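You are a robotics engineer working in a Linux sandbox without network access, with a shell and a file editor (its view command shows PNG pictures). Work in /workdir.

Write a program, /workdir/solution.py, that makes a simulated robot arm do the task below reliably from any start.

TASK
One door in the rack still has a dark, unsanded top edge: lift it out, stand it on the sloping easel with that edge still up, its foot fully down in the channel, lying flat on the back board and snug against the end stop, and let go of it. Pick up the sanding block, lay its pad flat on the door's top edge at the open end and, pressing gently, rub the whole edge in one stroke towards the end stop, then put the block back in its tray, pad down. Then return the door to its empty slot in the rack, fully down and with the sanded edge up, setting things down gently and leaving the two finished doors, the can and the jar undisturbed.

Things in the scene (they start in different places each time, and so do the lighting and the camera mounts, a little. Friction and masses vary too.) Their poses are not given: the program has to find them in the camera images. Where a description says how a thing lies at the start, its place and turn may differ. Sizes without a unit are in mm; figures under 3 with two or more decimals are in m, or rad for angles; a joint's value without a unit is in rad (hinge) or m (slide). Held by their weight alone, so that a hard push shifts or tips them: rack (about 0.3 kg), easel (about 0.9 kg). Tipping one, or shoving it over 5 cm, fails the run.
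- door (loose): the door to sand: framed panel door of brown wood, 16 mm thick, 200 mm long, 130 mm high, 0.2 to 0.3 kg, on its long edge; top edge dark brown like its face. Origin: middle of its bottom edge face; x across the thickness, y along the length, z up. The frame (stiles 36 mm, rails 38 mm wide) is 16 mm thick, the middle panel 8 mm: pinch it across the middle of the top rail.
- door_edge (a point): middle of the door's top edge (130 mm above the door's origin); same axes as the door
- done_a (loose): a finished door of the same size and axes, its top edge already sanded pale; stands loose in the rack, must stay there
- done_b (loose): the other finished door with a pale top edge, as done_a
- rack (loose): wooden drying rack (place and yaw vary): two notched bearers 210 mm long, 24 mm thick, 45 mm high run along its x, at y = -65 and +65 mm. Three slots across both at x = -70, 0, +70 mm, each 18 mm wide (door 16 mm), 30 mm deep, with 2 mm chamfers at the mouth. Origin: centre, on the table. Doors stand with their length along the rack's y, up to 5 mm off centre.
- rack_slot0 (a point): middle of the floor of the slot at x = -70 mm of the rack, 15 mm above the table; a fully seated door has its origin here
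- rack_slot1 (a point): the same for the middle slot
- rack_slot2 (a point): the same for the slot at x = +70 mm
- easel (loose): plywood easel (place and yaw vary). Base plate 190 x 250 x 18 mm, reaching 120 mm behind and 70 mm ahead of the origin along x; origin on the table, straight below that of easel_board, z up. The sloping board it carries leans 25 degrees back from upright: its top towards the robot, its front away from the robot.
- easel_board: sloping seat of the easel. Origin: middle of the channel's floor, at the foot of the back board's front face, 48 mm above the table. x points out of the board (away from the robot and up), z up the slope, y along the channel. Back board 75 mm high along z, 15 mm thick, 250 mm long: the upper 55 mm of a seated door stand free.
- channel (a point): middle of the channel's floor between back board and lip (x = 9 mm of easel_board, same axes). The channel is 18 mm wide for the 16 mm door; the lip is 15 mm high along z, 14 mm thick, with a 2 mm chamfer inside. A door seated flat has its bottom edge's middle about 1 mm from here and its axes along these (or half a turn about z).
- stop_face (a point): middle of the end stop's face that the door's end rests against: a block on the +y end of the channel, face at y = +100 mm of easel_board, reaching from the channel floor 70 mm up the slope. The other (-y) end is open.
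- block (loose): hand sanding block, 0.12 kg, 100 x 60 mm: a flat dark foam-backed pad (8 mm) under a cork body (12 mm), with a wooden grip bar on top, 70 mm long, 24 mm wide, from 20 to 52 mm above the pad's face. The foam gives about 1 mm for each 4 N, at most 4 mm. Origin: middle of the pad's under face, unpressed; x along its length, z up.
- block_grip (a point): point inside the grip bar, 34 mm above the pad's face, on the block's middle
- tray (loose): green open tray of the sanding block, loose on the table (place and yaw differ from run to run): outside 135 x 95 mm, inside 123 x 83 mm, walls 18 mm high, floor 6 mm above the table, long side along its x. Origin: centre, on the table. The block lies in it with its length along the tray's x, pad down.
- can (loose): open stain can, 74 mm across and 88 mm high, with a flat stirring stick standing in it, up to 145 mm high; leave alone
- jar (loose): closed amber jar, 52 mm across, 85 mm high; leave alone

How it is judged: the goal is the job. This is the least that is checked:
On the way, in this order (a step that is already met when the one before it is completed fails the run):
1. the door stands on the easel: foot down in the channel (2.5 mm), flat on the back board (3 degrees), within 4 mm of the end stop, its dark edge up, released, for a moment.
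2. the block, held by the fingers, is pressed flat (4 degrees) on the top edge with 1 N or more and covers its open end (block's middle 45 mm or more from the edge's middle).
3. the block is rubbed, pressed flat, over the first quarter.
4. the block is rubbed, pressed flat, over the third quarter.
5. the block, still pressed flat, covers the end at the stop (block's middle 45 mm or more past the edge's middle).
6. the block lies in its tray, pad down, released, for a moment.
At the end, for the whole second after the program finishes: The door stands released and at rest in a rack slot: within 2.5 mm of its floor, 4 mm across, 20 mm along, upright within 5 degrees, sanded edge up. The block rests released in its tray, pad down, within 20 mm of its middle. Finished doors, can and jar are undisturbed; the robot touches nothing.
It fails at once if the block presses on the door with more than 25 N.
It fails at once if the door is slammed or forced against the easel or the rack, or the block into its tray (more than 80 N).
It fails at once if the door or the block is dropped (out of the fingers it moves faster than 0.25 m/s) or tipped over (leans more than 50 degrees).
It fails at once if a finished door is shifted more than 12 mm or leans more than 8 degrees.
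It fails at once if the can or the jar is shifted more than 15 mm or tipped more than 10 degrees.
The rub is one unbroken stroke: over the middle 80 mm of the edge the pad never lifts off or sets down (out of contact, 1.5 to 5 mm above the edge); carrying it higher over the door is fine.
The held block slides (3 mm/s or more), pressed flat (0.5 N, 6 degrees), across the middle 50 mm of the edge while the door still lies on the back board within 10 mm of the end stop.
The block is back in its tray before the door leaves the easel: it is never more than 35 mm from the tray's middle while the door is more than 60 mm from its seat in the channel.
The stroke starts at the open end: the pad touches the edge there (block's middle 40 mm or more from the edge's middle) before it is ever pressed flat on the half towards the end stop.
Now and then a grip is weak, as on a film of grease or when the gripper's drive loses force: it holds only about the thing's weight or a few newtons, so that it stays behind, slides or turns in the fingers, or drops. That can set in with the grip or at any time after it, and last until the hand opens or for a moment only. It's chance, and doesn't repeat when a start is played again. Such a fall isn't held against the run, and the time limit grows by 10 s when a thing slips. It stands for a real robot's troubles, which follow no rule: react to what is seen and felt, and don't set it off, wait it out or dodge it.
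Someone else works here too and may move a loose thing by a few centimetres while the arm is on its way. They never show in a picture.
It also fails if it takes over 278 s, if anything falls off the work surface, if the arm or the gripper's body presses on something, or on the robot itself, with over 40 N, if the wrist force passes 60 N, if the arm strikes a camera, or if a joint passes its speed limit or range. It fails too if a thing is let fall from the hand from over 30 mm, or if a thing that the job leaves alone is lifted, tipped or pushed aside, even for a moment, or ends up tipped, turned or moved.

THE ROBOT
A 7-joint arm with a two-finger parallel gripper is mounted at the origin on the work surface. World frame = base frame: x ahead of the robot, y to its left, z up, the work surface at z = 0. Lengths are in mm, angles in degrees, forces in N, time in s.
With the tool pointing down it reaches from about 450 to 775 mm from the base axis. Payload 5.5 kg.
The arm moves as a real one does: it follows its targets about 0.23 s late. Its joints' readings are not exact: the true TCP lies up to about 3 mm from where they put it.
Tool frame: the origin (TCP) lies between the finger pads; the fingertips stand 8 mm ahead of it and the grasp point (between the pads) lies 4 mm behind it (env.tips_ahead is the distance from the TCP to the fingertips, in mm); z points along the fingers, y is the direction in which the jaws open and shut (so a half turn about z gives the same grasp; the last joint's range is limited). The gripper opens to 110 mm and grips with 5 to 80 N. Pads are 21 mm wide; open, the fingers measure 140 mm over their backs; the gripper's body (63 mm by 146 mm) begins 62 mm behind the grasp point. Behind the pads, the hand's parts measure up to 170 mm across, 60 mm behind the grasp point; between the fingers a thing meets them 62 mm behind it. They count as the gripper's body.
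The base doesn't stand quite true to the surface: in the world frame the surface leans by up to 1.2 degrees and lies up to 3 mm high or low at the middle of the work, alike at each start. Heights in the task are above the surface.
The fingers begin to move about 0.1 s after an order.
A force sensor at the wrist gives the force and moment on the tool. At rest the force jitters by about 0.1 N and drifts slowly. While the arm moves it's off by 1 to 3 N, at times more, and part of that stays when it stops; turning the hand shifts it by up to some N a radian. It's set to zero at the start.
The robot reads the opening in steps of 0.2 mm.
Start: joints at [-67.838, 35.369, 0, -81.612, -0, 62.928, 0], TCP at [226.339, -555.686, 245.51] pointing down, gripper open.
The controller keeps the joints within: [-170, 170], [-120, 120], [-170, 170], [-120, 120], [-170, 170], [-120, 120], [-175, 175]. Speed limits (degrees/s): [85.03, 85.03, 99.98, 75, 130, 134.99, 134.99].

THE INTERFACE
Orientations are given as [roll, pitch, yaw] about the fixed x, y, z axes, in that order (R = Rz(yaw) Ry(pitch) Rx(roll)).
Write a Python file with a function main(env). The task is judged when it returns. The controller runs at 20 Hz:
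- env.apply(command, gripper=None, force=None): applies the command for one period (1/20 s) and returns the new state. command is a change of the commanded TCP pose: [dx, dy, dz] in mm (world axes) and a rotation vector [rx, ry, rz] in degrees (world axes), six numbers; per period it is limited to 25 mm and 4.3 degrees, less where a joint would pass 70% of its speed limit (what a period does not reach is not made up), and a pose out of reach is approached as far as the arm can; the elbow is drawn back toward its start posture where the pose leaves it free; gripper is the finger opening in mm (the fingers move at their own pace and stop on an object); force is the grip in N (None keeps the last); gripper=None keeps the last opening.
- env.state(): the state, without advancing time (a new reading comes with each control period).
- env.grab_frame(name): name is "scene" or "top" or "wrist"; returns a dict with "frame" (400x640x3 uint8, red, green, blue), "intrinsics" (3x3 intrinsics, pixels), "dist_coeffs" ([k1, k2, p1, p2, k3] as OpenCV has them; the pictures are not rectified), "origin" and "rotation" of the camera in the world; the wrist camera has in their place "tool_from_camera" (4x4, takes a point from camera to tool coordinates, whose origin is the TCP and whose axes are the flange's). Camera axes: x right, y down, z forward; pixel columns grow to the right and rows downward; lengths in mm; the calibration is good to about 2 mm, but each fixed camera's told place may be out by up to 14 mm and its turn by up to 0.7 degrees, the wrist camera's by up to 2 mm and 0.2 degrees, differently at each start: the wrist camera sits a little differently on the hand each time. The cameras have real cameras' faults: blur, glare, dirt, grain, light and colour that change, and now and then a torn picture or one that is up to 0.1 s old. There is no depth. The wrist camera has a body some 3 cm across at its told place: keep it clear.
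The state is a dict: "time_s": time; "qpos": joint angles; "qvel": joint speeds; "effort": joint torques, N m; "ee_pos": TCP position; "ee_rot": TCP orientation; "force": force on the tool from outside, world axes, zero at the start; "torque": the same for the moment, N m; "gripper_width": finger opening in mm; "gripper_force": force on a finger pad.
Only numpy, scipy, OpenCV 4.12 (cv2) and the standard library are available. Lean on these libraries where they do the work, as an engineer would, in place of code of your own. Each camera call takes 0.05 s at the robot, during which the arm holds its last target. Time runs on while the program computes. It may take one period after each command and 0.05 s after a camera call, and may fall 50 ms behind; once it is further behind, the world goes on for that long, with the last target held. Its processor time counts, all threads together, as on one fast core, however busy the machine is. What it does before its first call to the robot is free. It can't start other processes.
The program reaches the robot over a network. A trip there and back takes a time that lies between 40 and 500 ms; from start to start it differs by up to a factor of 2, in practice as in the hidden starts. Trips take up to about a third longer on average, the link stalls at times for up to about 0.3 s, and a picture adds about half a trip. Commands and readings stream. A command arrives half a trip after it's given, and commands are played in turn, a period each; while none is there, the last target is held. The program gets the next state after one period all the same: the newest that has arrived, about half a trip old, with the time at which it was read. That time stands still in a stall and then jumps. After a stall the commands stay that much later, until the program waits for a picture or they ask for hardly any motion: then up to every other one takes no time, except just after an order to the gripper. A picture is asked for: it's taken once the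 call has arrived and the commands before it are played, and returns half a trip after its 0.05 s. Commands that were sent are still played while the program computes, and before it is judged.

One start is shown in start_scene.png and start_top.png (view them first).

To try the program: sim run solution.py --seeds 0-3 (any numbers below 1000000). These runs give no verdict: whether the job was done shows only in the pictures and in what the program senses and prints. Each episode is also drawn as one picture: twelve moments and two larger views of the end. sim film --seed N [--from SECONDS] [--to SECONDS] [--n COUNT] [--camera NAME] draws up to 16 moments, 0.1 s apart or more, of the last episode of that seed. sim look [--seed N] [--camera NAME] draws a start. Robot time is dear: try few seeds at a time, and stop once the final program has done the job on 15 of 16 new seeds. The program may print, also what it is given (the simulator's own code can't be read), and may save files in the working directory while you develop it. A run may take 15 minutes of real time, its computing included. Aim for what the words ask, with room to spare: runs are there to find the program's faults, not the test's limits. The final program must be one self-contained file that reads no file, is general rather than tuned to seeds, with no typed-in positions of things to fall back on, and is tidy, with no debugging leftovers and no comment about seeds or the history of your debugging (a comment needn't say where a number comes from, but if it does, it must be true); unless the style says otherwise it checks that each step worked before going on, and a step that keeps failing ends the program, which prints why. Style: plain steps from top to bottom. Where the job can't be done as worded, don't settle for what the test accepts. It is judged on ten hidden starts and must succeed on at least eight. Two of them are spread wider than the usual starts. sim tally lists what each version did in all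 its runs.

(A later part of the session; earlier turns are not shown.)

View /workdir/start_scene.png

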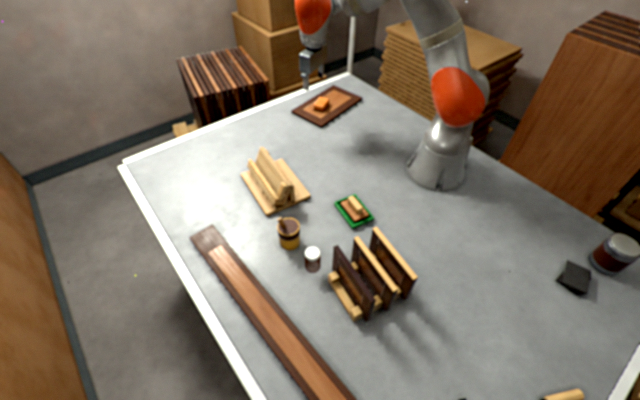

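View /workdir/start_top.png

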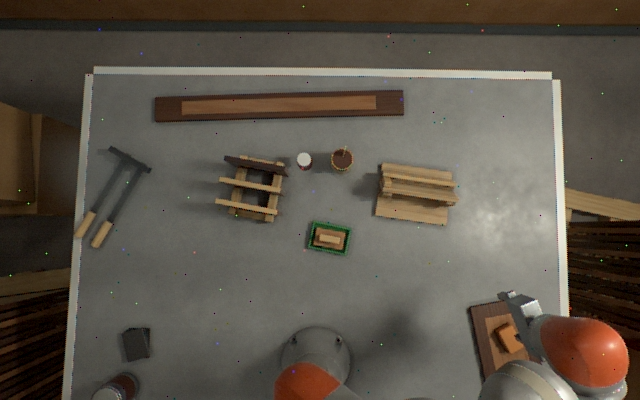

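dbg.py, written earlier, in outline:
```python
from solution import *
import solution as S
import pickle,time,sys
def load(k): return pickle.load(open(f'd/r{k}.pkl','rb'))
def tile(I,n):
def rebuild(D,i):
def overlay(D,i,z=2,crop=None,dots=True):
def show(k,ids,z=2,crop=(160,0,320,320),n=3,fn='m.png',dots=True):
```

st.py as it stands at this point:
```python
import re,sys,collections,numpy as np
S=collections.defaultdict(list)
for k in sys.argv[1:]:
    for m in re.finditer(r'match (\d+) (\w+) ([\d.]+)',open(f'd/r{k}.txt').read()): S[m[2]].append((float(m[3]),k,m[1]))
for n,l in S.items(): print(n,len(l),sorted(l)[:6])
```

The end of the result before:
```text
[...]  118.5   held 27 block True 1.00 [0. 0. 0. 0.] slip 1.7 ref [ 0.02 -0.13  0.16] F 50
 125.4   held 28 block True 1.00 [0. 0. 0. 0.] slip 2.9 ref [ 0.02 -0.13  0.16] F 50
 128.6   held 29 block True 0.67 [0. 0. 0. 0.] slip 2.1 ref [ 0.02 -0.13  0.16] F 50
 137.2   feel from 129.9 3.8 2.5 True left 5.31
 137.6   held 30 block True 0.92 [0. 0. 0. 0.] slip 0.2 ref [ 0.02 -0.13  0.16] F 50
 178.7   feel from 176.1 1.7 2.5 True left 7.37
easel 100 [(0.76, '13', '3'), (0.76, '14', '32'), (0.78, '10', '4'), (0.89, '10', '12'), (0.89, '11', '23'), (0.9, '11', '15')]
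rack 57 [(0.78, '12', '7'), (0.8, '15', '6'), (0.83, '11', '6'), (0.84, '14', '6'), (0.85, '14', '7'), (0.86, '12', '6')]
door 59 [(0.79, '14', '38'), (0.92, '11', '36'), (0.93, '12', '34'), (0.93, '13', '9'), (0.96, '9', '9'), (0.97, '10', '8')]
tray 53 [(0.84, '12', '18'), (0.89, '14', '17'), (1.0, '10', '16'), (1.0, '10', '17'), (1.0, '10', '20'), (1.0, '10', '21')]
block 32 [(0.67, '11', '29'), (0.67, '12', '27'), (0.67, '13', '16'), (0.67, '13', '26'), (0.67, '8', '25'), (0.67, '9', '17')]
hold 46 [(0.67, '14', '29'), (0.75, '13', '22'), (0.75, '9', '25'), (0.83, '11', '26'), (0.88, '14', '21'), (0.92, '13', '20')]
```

```bash
cd /workdir; cat > t6.py <<'E'
from dbg import *
import re
for k in range(8,16):
    D=load(k); Q=np.array([l[0]['qpos'] for l in D['log']]); print(k,Q.min(0).round(),Q.max(0).round())
for name,B in [('top',BLOCK),('all',[Box((-49.7,49.7),(-29.7,29.7),(0,19.7),edges='all'),BLOCK[1]]),('low',[Box((-50,50),(-30,30),(0,18.5)),BLOCK[1]])]:
  print(name)
  for k in range(8,16):
    D=load(k); out=[]
    ids=[int(m[1]) for m in re.finditer(r'match (\d+) block',open(f'd/r{k}.txt').read())]
    T=None
    for i in ids[:-1]:
        v,sc=rebuild(D,i); T=sc[3].world() if T is None else T
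        b=Thing('b',B,'world',T,IN_TRAY); sc[3]=b; search(v,b,[b],[],grid(8,8,2),[0]); s=fit([(v,b)],[b],sc); out.append(f'{b.offset[0]:.1f}({s:.2f})')
    print(k,*out)
E
python3 t6.py; python3 -c "
from dbg import *
show(14,[17,18,20,21,23,24],z=4,crop=(240,130,160,170))"
```

View /workdir/m.png

```text
8 [ -68.   18.  -23. -114.  -18.   19. -108.] [ 21.  61.  36. -47.  32.  83.  66.]
9 [ -68.    5.  -29. -120.  -15.   19. -113.] [ 35.  53.  44. -82.  38.  63.  45.]
10 [ -68.   10.  -27. -118.  -21.   17. -107.] [ 34.  43.  42. -82.  46.  63.  51.]
11 [ -68.   16.  -23. -107.  -15.   30. -124.] [ 36.  50.  37. -71.  36.  71.  64.]
12 [ -68.   20.  -23. -108.  -17.   23. -108.] [ 30.  53.  37. -62.  31.  76.  61.]
13 [ -68.    5.  -32. -120.  -15.   30. -128.] [ 43.  54.  43. -78.  40.  64.  42.]
14 [ -68.   13.  -25. -120.  -17.   17. -110.] [ 30.  60.  36. -48.  46.  82.  42.]
15 [ -68.   15.  -24. -110.  -18.   27. -120.] [ 38.  63.  38. -60.  36.  74.  47.]
top
8 0.0(0.94) 6.5(0.93)
9 -0.0(0.67) -0.0(0.67) 0.8(1.00)
10 0.0(0.83) -2.5(0.96) 0.1(1.00) -2.8(0.96)
11 -0.0(0.71) 0.8(1.00)
12 0.0(1.00) 0.4(0.83) 0.9(1.00)
13 0.0(0.67) 0.8(0.96)
14 -0.0(1.00) 0.2(0.94) -2.8(1.00) -2.7(1.00)
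15 -0.0(0.71) -0.4(0.72) 2.5(1.00) 2.6(1.00)
all
8 0.0(0.94) -1.8(0.53)
9 -0.0(0.67) -0.0(0.67) -0.5(0.71)
10 0.0(0.83) 0.7(0.94) 0.1(1.00) 0.5(0.71)
11 -0.0(0.71) -1.9(0.94)
12 0.0(1.00) 0.4(0.83) 0.9(0.71)
13 0.0(0.67) -0.8(0.88)
14 0.2(1.00) 0.2(0.94) 0.2(0.94) 0.1(0.94)
15 -0.0(0.71) -0.4(0.72) -0.2(0.88) -0.5(0.94)
low
8 -0.4(0.94) 6.1(0.96)
9 -0.5(0.67) -0.5(0.67) 0.3(1.00)
10 0.4(0.78) -2.0(1.00) 0.5(1.00) -2.3(1.00)
11 -0.5(0.67) 0.4(1.00)
12 -0.4(1.00) -0.1(0.83) 3.5(0.92)
13 -0.4(0.67) 0.3(0.96)
14 0.5(1.00) 0.7(0.94) -2.3(1.00) -2.2(1.00)
15 -0.4(0.65) 1.3(0.67) 1.8(1.00) 2.1(1.00)
```

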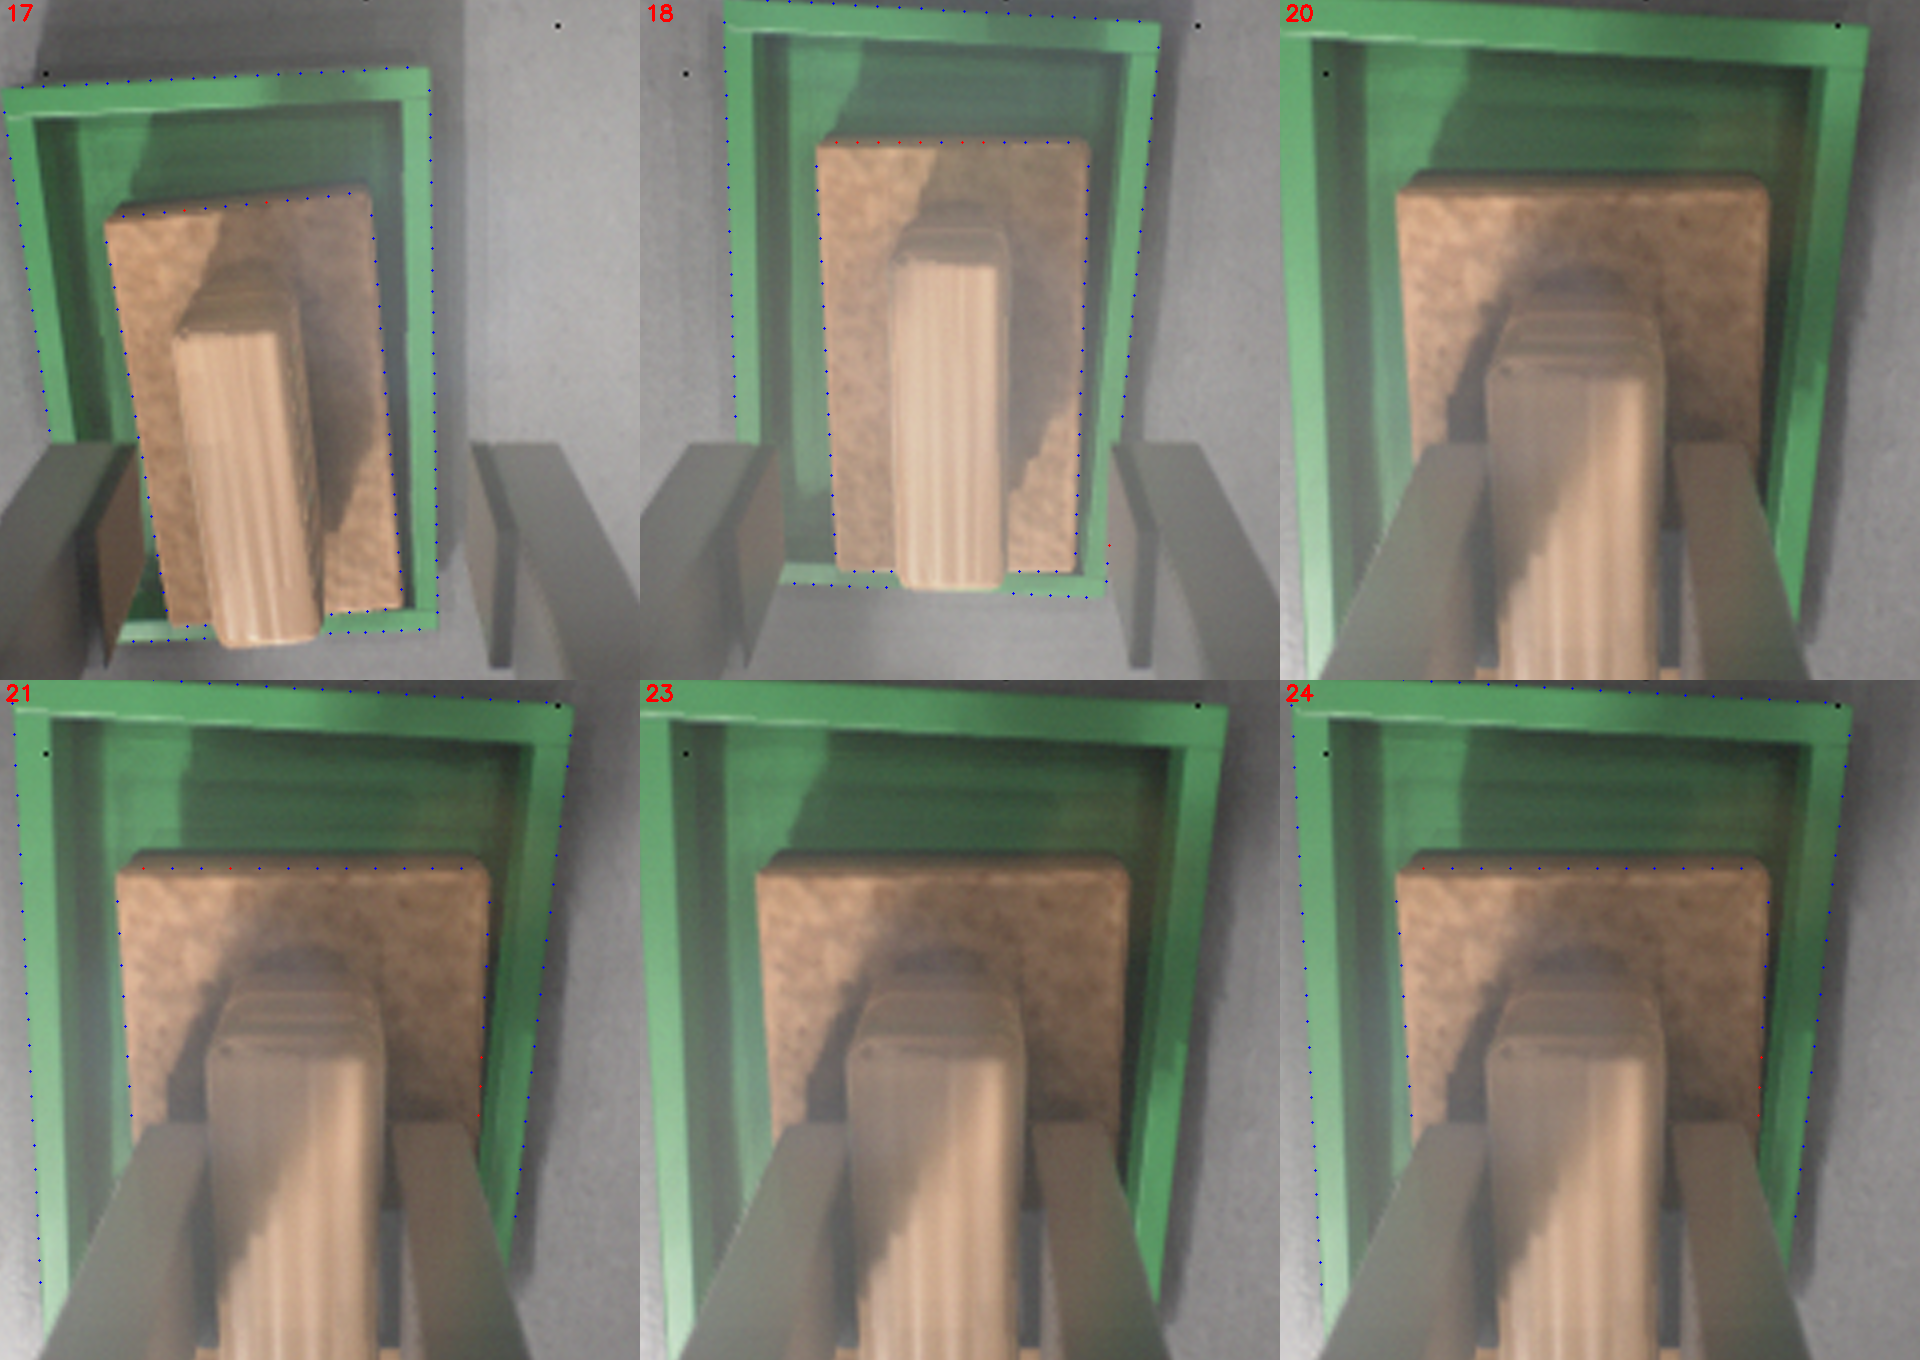

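```bash
cd /workdir; cat > t7.py <<'E'
from dbg import *
for k in map(int,sys.argv[1:]):
    D=load(k); last=-9; print(k,min(l[0]['qpos'][3] for l in D['log']))
    for st,a,kw in D['log']:
        if st['qpos'][3]<-117.5 and st['time_s']>last+1.5:
            last=st['time_s']; print('  ',round(last,1),np.array(st['qpos']).round(1),numbers(reading(st)).round(),(a[:3,3]-st['ee_pos']).round(1))
E
python3 t7.py 9 13 14 10; grep -n ">>" d/r14.txt | head -30
```

```text
9 -119.74000045149529
   37.2 [  26.9    6.4  -10.9 -117.8    0.4   50.3  -29.8] [ 389.  112.  279. -176.    4. -134.] [  21.6 -101.     0.5]
   160.2 [ -51.6   13.    38.2 -117.6   23.9   51.9  -36.3] [ 416.   -1.  280.  156.   12. -175.] [-24.6  96.8  -0.1]
13 -119.74927832483341
   37.6 [  30.5    6.6  -13.2 -117.6    1.7   49.7  -18.1] [ 389.  126.  279. -178.    6. -145.] [ 15.1 -99.2  -0.2]
   148.7 [ -56.3   11.7   32.4 -117.8   26.1   51.2  -30.4] [413. -75. 281. 155.  10. 167.] [-17.3 101.4  -1.2]
14 -119.76735166990696
   96.8 [ -13.7   15.4  -22.7 -117.5   34.9   35.4   12.2] [ 438. -216.  245.  158.    5.  106.] [-10.  -21.9   0.3]
   98.3 [ -20.4   15.4  -19.8 -117.9   38.4   35.    18.6] [ 430. -240.  245.  156.    0.   93.] [-1.9  0.1 -0.4]
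   114.4 [ -44.6   21.6   10.4 -117.6   27.2   24.4   27.9] [ 450. -237.  199.  156.    0.   93.] [-2.4  8.5 -0.7]
   116.0 [ -42.3   20.    11.2 -119.8   26.4   22.6   31.4] [ 451. -211.  200.  156.    0.   93.] [-5.2 10.3 -2. ]
   117.5 [ -38.    19.4   10.  -119.8   24.6   22.7   36.2] [ 460. -189.  203.  156.   -0.   93.] [-16.   15.8  -4.8]
   119.1 [ -37.1   18.2    9.6 -119.8   23.8   23.9   37.6] [ 460. -185.  211.  156.   -0.   94.] [-35.7   9.9  33.2]
10 -118.29138236772137
   126.3 [ -27.9   20.9   10.5 -117.6   16.9   20.6   50.7] [ 504. -124.  203.  156.    0.   96.] [-18.5  -1.1  40.1]
1:   0.0 >> find_roughly
2:   1.0 >> survey
9:  20.0 >> pick_up
23:  46.6 >> lower_door
28:  54.1 >> push_to_stop
31:  61.3 >> let_go
34:  64.0 >> pick_up
50:  91.8 >> rub_edge
59: 108.2 >> stroke
63: 119.0 >> block_to_tray
74: 137.6 >> let_go
77: 140.2 >> door_to_rack
78: 140.2 >> pick_up
88: 166.2 >> lower_door
94: 178.7 >> let_go
```

```bash
cd /workdir; mkdir -p L; for s in $(seq 100 147); do p=$(sim look --seed $s --camera top | sed 's/picture: //'); mv $p L/$s.png; done; cat > t8.py <<'E'
from dbg import *
D=load(8); f=dict(D['shots'][0][1]); st=D['shots'][0][2]
F=[load(k)['shots'][0][1] for k in range(8,16)]
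f['origin']=np.mean([x['origin'] for x in F],0); f['rotation']=np.mean([np.array(x['rotation'])%360 if 0 else x['rotation'] for x in F],0); print([x['rotation'].round(1) for x in F],np.std([x['origin'] for x in F],0))
class Env:
    def state(s): return st
    def grab_frame(s,n): return f
out=[]
def d(T): return norm((T@pose(z=-275.5))[:3,3]-(0,0,360))
for s in range(100,148):
    f['frame']=np.ascontiguousarray(cv2.imread(f'L/{s}.png')[...,::-1]); w=Workplace(Env()); find_roughly(w)
    E=w.easel.world()@SEAT
    print(s,*[numbers(t.world())[[0,1,5]].round() for t in (w.easel,w.rack,w.tray)],'stroke %.0f seat %.0f slot %.0f tray %.0f'%(d(E@TOP_EDGE@pose(60)@BLOCK_GRASP),d(E@DOOR_GRASP),d(w.doors[0].world()@DOOR_GRASP),d(w.block.world()@BLOCK_GRASP)))
    v=View(f,Thing('c',[],'world',pose(*f['origin'],*f['rotation']),FIXED),w.arm.joints,st); im=f['frame'][...,::-1].copy()
    for t in w.scene:
        for p in v.outline(t,w.scene)[1][::3]: im[int(p[1]+.5),int(p[0]+.5)]=(255,0,0)
    out.append(im[110:290,150:480])
cv2.imwrite('m.png',tile(out,6))
E
python3 t8.py; python3 -c "
from dbg import *
trace(14,112,119,6)"
```

View /workdir/m.png

```text
[array([-175.7,   -0.6,  -89.1]), array([-175.8,   -1.8,  -88.8]), array([-173.8,    0.5,  -88.1]), array([-175.1,   -1.2,  -91.2]), array([-177.2,   -0.3,  -88.7]), array([-175. ,   -0.9,  -90. ]), array([-174.2,   -0.4,  -91.7]), array([-175. ,    0.6,  -90.3])] [15.34  9.62  9.59]
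100 [ 664. -216.    0.] [528. 296. -12.] [448. 112.  60.] stroke 518 seat 556 slot 556 tray 464
101 [ 496. -400.   -6.] [552. 144.   0.] [ 488. -124.   18.] stroke 466 seat 517 slot 504 tray 506
102 [ 520. -320.   -6.] [400. 304.  -6.] [464. -24.  12.] stroke 434 seat 478 slot 455 tray 467
103 [ 616. -248.  -12.] [520. 208.  12.] [600.   0.  72.] stroke 488 seat 515 slot 492 tray 602
104 [ 544. -296.   -6.] [512. 248.  -6.] [580.   0.  36.] stroke 441 seat 483 slot 512 tray 582
105 [ 512. -248.    0.] [464. 240.   0.] [472.  12. -42.] stroke 394 seat 438 slot 463 tray 474
106 [ 568. -272.    0.] [472. 312.   0.] [436.  76.  42.] stroke 453 seat 497 slot 510 tray 445
107 [ 600. -312.  -12.] [464. 224.   6.] [616.   4. -90.] stroke 497 seat 531 slot 451 tray 618
108 [ 584. -328.  -12.] [464. 304.  -6.] [432. 100. -12.] stroke 490 seat 527 slot 504 tray 446
109 [ 616. -272.  -12.] [608. 240.  -6.] [608. -32. -42.] stroke 496 seat 526 slot 593 tray 611
110 [ 576. -312.    6.] [480. 344.   0.] [448. -28. -12.] stroke 485 seat 537 slot 536 tray 451
111 [ 568. -296.    0.] [456. 240.   6.] [464.  52. -36.] stroke 465 seat 511 slot 452 tray 469
112 [ 608. -280.    6.] [608. 264. -12.] [436.  40.  24.] stroke 495 seat 545 slot 608 tray 440
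113 [ 568. -344.    6.] [472. 280.   6.] [560. -32.  24.] stroke 498 seat 551 slot 487 tray 563
114 [ 528. -288.  -12.] [432. 272.   6.] [484. -16. -18.] stroke 423 seat 458 slot 450 tray 486
115 [ 528. -232.    6.] [512. 248.  12.] [500.   8.  48.] stroke 404 seat 452 slot 502 tray 502
116 [ 592. -280.    6.] [496. 248.  12.] [512. -80.   6.] stroke 482 seat 531 slot 488 tray 520
117 [ 528. -296.   -6.] [416. 344.  -6.] [576.  52.  66.] stroke 428 seat 470 slot 495 tray 580
118 [ 520. -400.   12.] [440. 368.  -6.] [ 528. -132.   84.] stroke 512 seat 570 slot 528 tray 546
119 [ 576. -392.  -12.] [568. 288.  -6.] [516. -84. -90.] stroke 517 seat 559 slot 580 tray 525
120 [ 560. -328.  -12.] [472. 160.   6.] [596. -80.  18.] stroke 470 seat 507 slot 432 tray 603
121 [ 552. -168.    0.] [440. 264.   0.] [400.  60. -54.] stroke 399 seat 434 slot 456 tray 407
122 [ 560. -376.    0.] [568. 200.  -6.] [ 572. -124.  -72.] stroke 504 seat 555 slot 541 tray 587
123 [608. 224.  -6.] [816. 112.   6.] [552.   4. -42.] stroke 539 seat 516 slot 754 tray 554
124 [ 616. -200.    6.] [448. 320.   6.] [544.  52.   6.] stroke 470 seat 513 slot 492 tray 548
125 [ 560. -360.  -12.] [496. 360.  -6.] [ 600. -112.  -90.] stroke 486 seat 527 slot 564 tray 612
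126 [ 584. -320.    6.] [528. 224.  12.] [504. -76.  -6.] stroke 496 seat 548 slot 506 tray 512
127 [ 520. -224.   -6.] [600. 240.  12.] [504.  32.  78.] stroke 389 seat 424 slot 578 tray 507
128 [ 616. -248.  -12.] [448. 376.   0.] [564.  44.  72.] stroke 488 seat 515 slot 534 tray 568
129 [ 552. -360.   -6.] [400. 320.  12.] [492. -16.  84.] stroke 482 seat 529 slot 452 tray 494
130 [ 480. -304.   -6.] [416. 344.   0.] [460. -32.  30.] stroke 393 seat 438 slot 489 tray 463
131 [ 608. -376.  -12.] [576. 232.  -6.] [588.  64.  -6.] stroke 535 seat 574 slot 561 tray 593
132 [ 584. -320.   -6.] [528. 280.  12.] [592. -76. -90.] stroke 487 seat 529 slot 532 tray 599
133 [ 528. -352.   -6.] [472. 216.   6.] [ 412. -116.   48.] stroke 459 seat 505 slot 455 tray 431
134 [ 432. -368.  -12.] [464. 160.   6.] [ 596. -120.  -84.] stroke 394 seat 440 slot 424 tray 610
135 [ 536. -280.    0.] [536. 160.  12.] [548. -60. -90.] stroke 430 seat 476 slot 491 tray 553
136 [ 520. -296.   -6.] [600. 144.   0.] [492. -72. -18.] stroke 421 seat 464 slot 550 tray 499
137 [ 560. -392.   -6.] [552. 312.   6.] [668.   0.  30.] stroke 508 seat 556 slot 572 tray 670
138 [ 592. -368.    6.] [528. 368.  12.] [520.  84. -42.] stroke 531 seat 585 slot 581 tray 529
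139 [ 480. -304.  -12.] [464. 352. -12.] [552.  84.  18.] stroke 391 seat 429 slot 540 tray 560
140 [ 592. -232.  -12.] [504. 408.  -6.] [592.  72.  30.] stroke 460 seat 487 slot 602 tray 598
141 [ 488. -352.  -12.] [552. 176.  -6.] [ 680. -108.  -90.] stroke 424 seat 467 slot 517 tray 690
142 [ 488. -248.   -6.] [392. 296.  12.] [544.  52.  72.] stroke 371 seat 410 slot 430 tray 548
143 [ 576. -368.    0.] [496. 176.   6.] [ 476. -128.  -42.] stroke 511 seat 562 slot 460 tray 495
144 [ 600. -304.  -12.] [600. 200.  -6.] [436. -52. -48.] stroke 494 seat 527 slot 571 tray 442
145 [ 392. -400.   -6.] [400. 232.  -6.] [544. -84. -12.] stroke 400 seat 454 slot 409 tray 552
146 [ 464. -312.    0.] [480. 384.  -6.] [440.  64.  30.] stroke 391 seat 442 slot 568 tray 447
147 [ 512. -272.   12.] [456. 392.   0.] [532.  40.  72.] stroke 420 seat 474 slot 551 tray 536
112.03 [0. 0. 0.] [0. 0. 0.] [-0.89 -0.76 -2.85] [ 0.68 -0.16  0.01] 23.7 50.0
112.33 [ 5.38 -0.    0.01] [ 5.38  0.02 -0.  ] [-1.4  -1.58 -3.33] [ 0.69 -0.16  0.01] 23.7 50.0
112.61 [10.76 -0.   -0.  ] [10.47  0.01  0.02] [-1.4  -1.34 -3.31] [ 0.69 -0.16  0.01] 23.7 50.0
112.92 [16.14  0.   -0.  ] [15.96  0.02  0.  ] [-1.42 -1.5  -3.03] [ 0.69 -0.16  0.01] 23.7 50.0
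113.22 [21.52  0.    0.01] [21.36  0.01  0.02] [-1.59 -1.06 -3.06] [ 0.69 -0.17  0.01] 23.7 50.0
113.52 [26.9  -0.    0.02] [26.75  0.02  0.03] [-1.66 -0.9  -3.58] [ 0.69 -0.16  0.01] 23.7 50.0
113.83 [32.28 -0.    0.  ] [32.26  0.01  0.02] [-1.56 -0.94 -3.3 ] [ 0.69 -0.17  0.01] 23.7 50.0
114.12 [37.66 -0.    0.  ] [37.66 -0.02  0.03] [-1.48 -0.91 -3.13] [ 0.69 -0.17  0.01] 23.7 50.0
114.42 [43.04  0.   -0.  ] [43.03  0.    0.02] [-1.59 -1.12 -3.4 ] [ 0.69 -0.18  0.01] 23.7 50.0
114.72 [48.42 -0.   -0.  ] [48.42  0.01  0.01] [-1.57 -1.14 -3.44] [ 0.69 -0.17  0.01] 23.7 50.0
115.03 [53.8 -0.  -0. ] [53.81  0.04  0.01] [-1.77 -1.16 -3.43] [ 0.69 -0.16  0.01] 23.7 50.0
115.33 [59.18  0.   -0.02] [59.21  0.04  0.01] [-1.78 -1.32 -3.31] [ 0.69 -0.17  0.  ] 23.7 50.0
115.62 [64.56  0.   -0.03] [64.56  0.01  0.01] [-1.8  -1.11 -3.76] [ 0.71 -0.17  0.01] 23.7 50.0
115.92 [69.94  0.   -0.05] [68.27  2.52 -0.18] [-1.06 -1.63 -2.33] [ 0.8  -0.07 -0.01] 23.7 50.0
116.22 [75.33  0.   -0.  ] [72.13  4.75  0.03] [-1.31 -1.54 -3.36] [ 0.81 -0.12 -0.01] 23.7 50.0
116.53 [80.71  0.   -0.01] [76.07  6.85  0.33] [-1.73 -1.93 -4.4 ] [ 0.86 -0.22 -0.  ] 23.7 50.0
116.82 [86.09  0.   -0.08] [79.98  8.82  0.65] [-1.98 -1.89 -5.33] [ 0.88 -0.31 -0.  ] 23.7 50.0
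117.12 [91.47  0.   -0.22] [84.08 10.95  0.87] [-2.15 -1.78 -6.39] [ 0.9 -0.4  0. ] 23.7 50.0
117.42 [96.85  0.   -0.41] [88.2  12.97  1.04] [-2.32 -1.9  -7.14] [ 0.94 -0.46 -0.  ] 23.7 50.0
117.72 [97.74  0.   -0.44] [92.29 14.99  1.17] [-2.28 -2.07 -7.28] [ 0.96 -0.51 -0.01] 23.7 50.0
118.02 [97.74  0.   -0.44] [94.23 15.91  1.22] [-2.59 -1.83 -7.26] [ 0.96 -0.53 -0.01] 23.7 50.0
118.76 [ 97.74   0.   -13.4 ] [94.44 16.01  1.2 ] [-2.66 -1.86 -7.34] [ 0.97 -0.56 -0.01] 23.7 50.0
```

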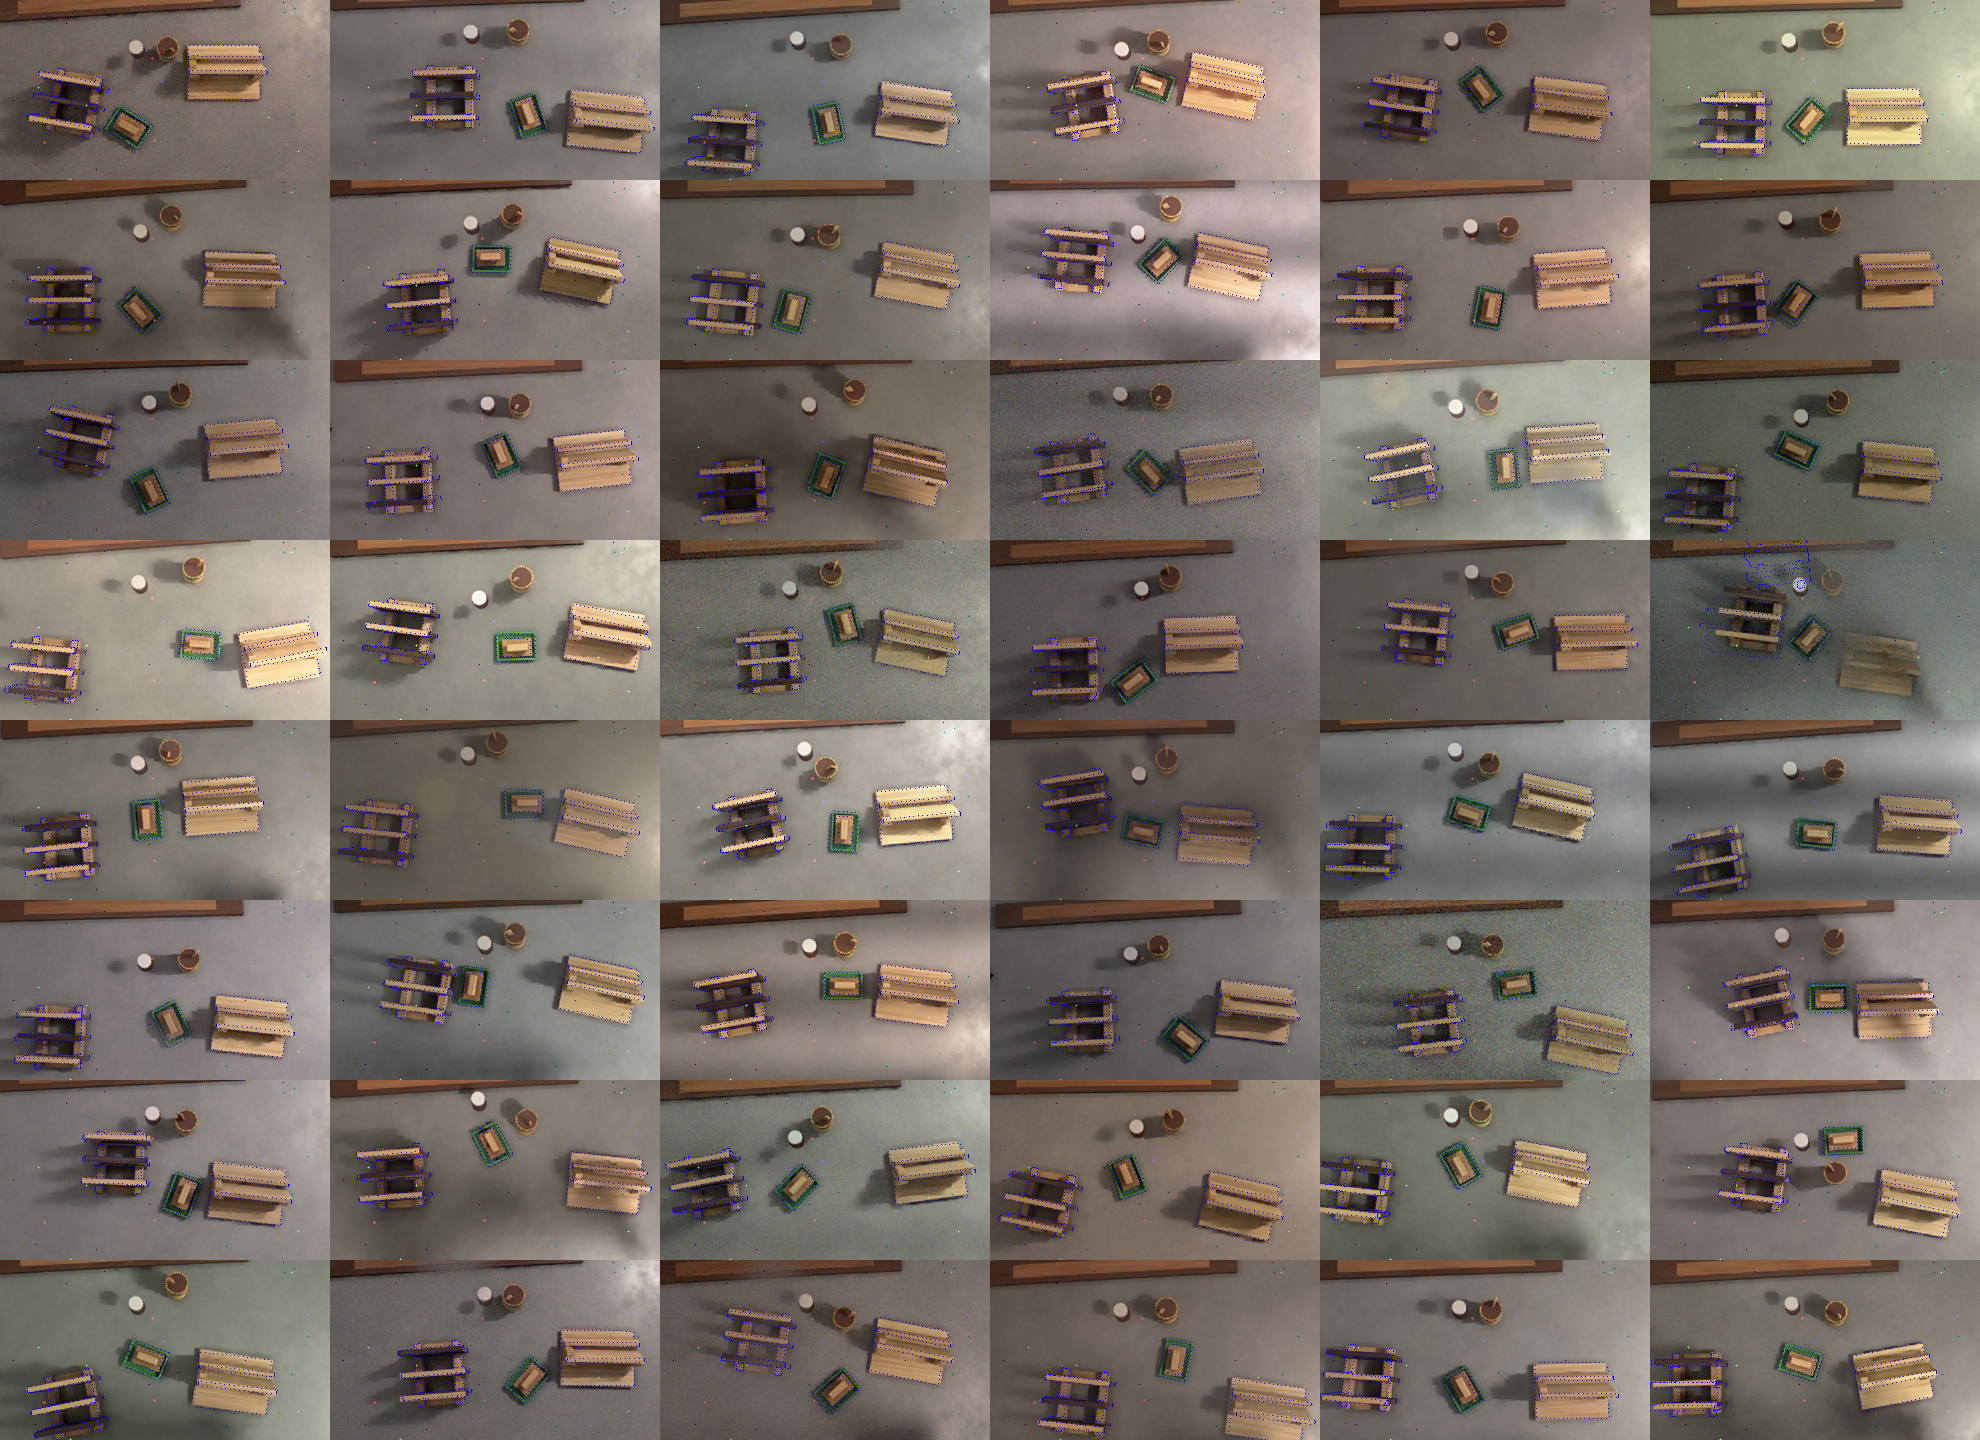

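```bash
cd /workdir; cat > t9.py <<'E'
exec(open('t8.py').read().split("out=[]")[0])
import pickle
R={}
def dist(box,T,pts):
    p=np.abs(transform(inv(T@box.frame),pts))-box.half
    return (norm(np.maximum(p,0),axis=1)+np.minimum(p.max(1),0)).min()
body=Box((-31.5,31.5),(-73,73),(-150,-66)); camb=Box((-89,-59),(-22,8),(-145,-115))
out=[]
for s in range(100,148):
    if s==123: continue
    f['frame']=np.ascontiguousarray(cv2.imread(f'L/{s}.png')[...,::-1]); w=Workplace(Env()); find_roughly(w)
    v=View(f,Thing('c',[],'world',pose(*f['origin'],*f['rotation']),FIXED),w.arm.joints,st)
    for t in (w.easel,w.rack,w.tray): fit([(v,p) for p in w.parts(t)],[t],w.scene,(2,2,2))
    fit([(v,w.block)],[w.block],w.scene,(2,2,2))
    R[s]=[t.world() for t in (w.easel,w.rack,w.tray,w.block)]
    T=w.block.world()@w.tray_turn(w.block.world())@BLOCK_GRASP
    pts=[transform(d.world(),d.samples[:,:3]) for d in w.doors]+[transform(w.easel.world()@SEAT,w.doors[0].samples[:,:3]),transform(w.easel.world(),w.easel.samples[:,:3])]
    c=np.array([[dist(b,T,p) for p in pts] for b in (body,camb)])
    if c.min()<25:
        print(s,c.round()); out.append(cv2.resize(f['frame'][130:280,170:440,::-1],None,fx=2.4,fy=2.4,interpolation=cv2.INTER_CUBIC)); cv2.putText(out[-1],str(s),(5,25),0,.8,(0,0,255),2)
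pickle.dump(R,open('d/lay.pkl','wb'))
cv2.imwrite('m.png',tile(out,3))
E
python3 t9.py
```

View /workdir/m.png

```text
[array([-175.7,   -0.6,  -89.1]), array([-175.8,   -1.8,  -88.8]), array([-173.8,    0.5,  -88.1]), array([-175.1,   -1.2,  -91.2]), array([-177.2,   -0.3,  -88.7]), array([-175. ,   -0.9,  -90. ]), array([-174.2,   -0.4,  -91.7]), array([-175. ,    0.6,  -90.3])] [15.34  9.62  9.59]
100 [[ 51.  75. 100. 197. 169.]
 [ 40.  20.  65. 288. 273.]]
111 [[ 66.  13.  39. 177. 156.]
 [159. 124. 121. 176. 156.]]
116 [[151. 156. 171.  36.  11.]
 [237. 224. 227.  93.  80.]]
127 [[ 74.  98. 142. 112.  88.]
 [ 19.  72. 141. 205. 185.]]
131 [[ 69.  -1.  -8. 259. 235.]
 [170. 106.  58. 311. 289.]]
136 [[ 48.  72. 123.  38.  13.]
 [136. 137. 161.  84.  74.]]
```

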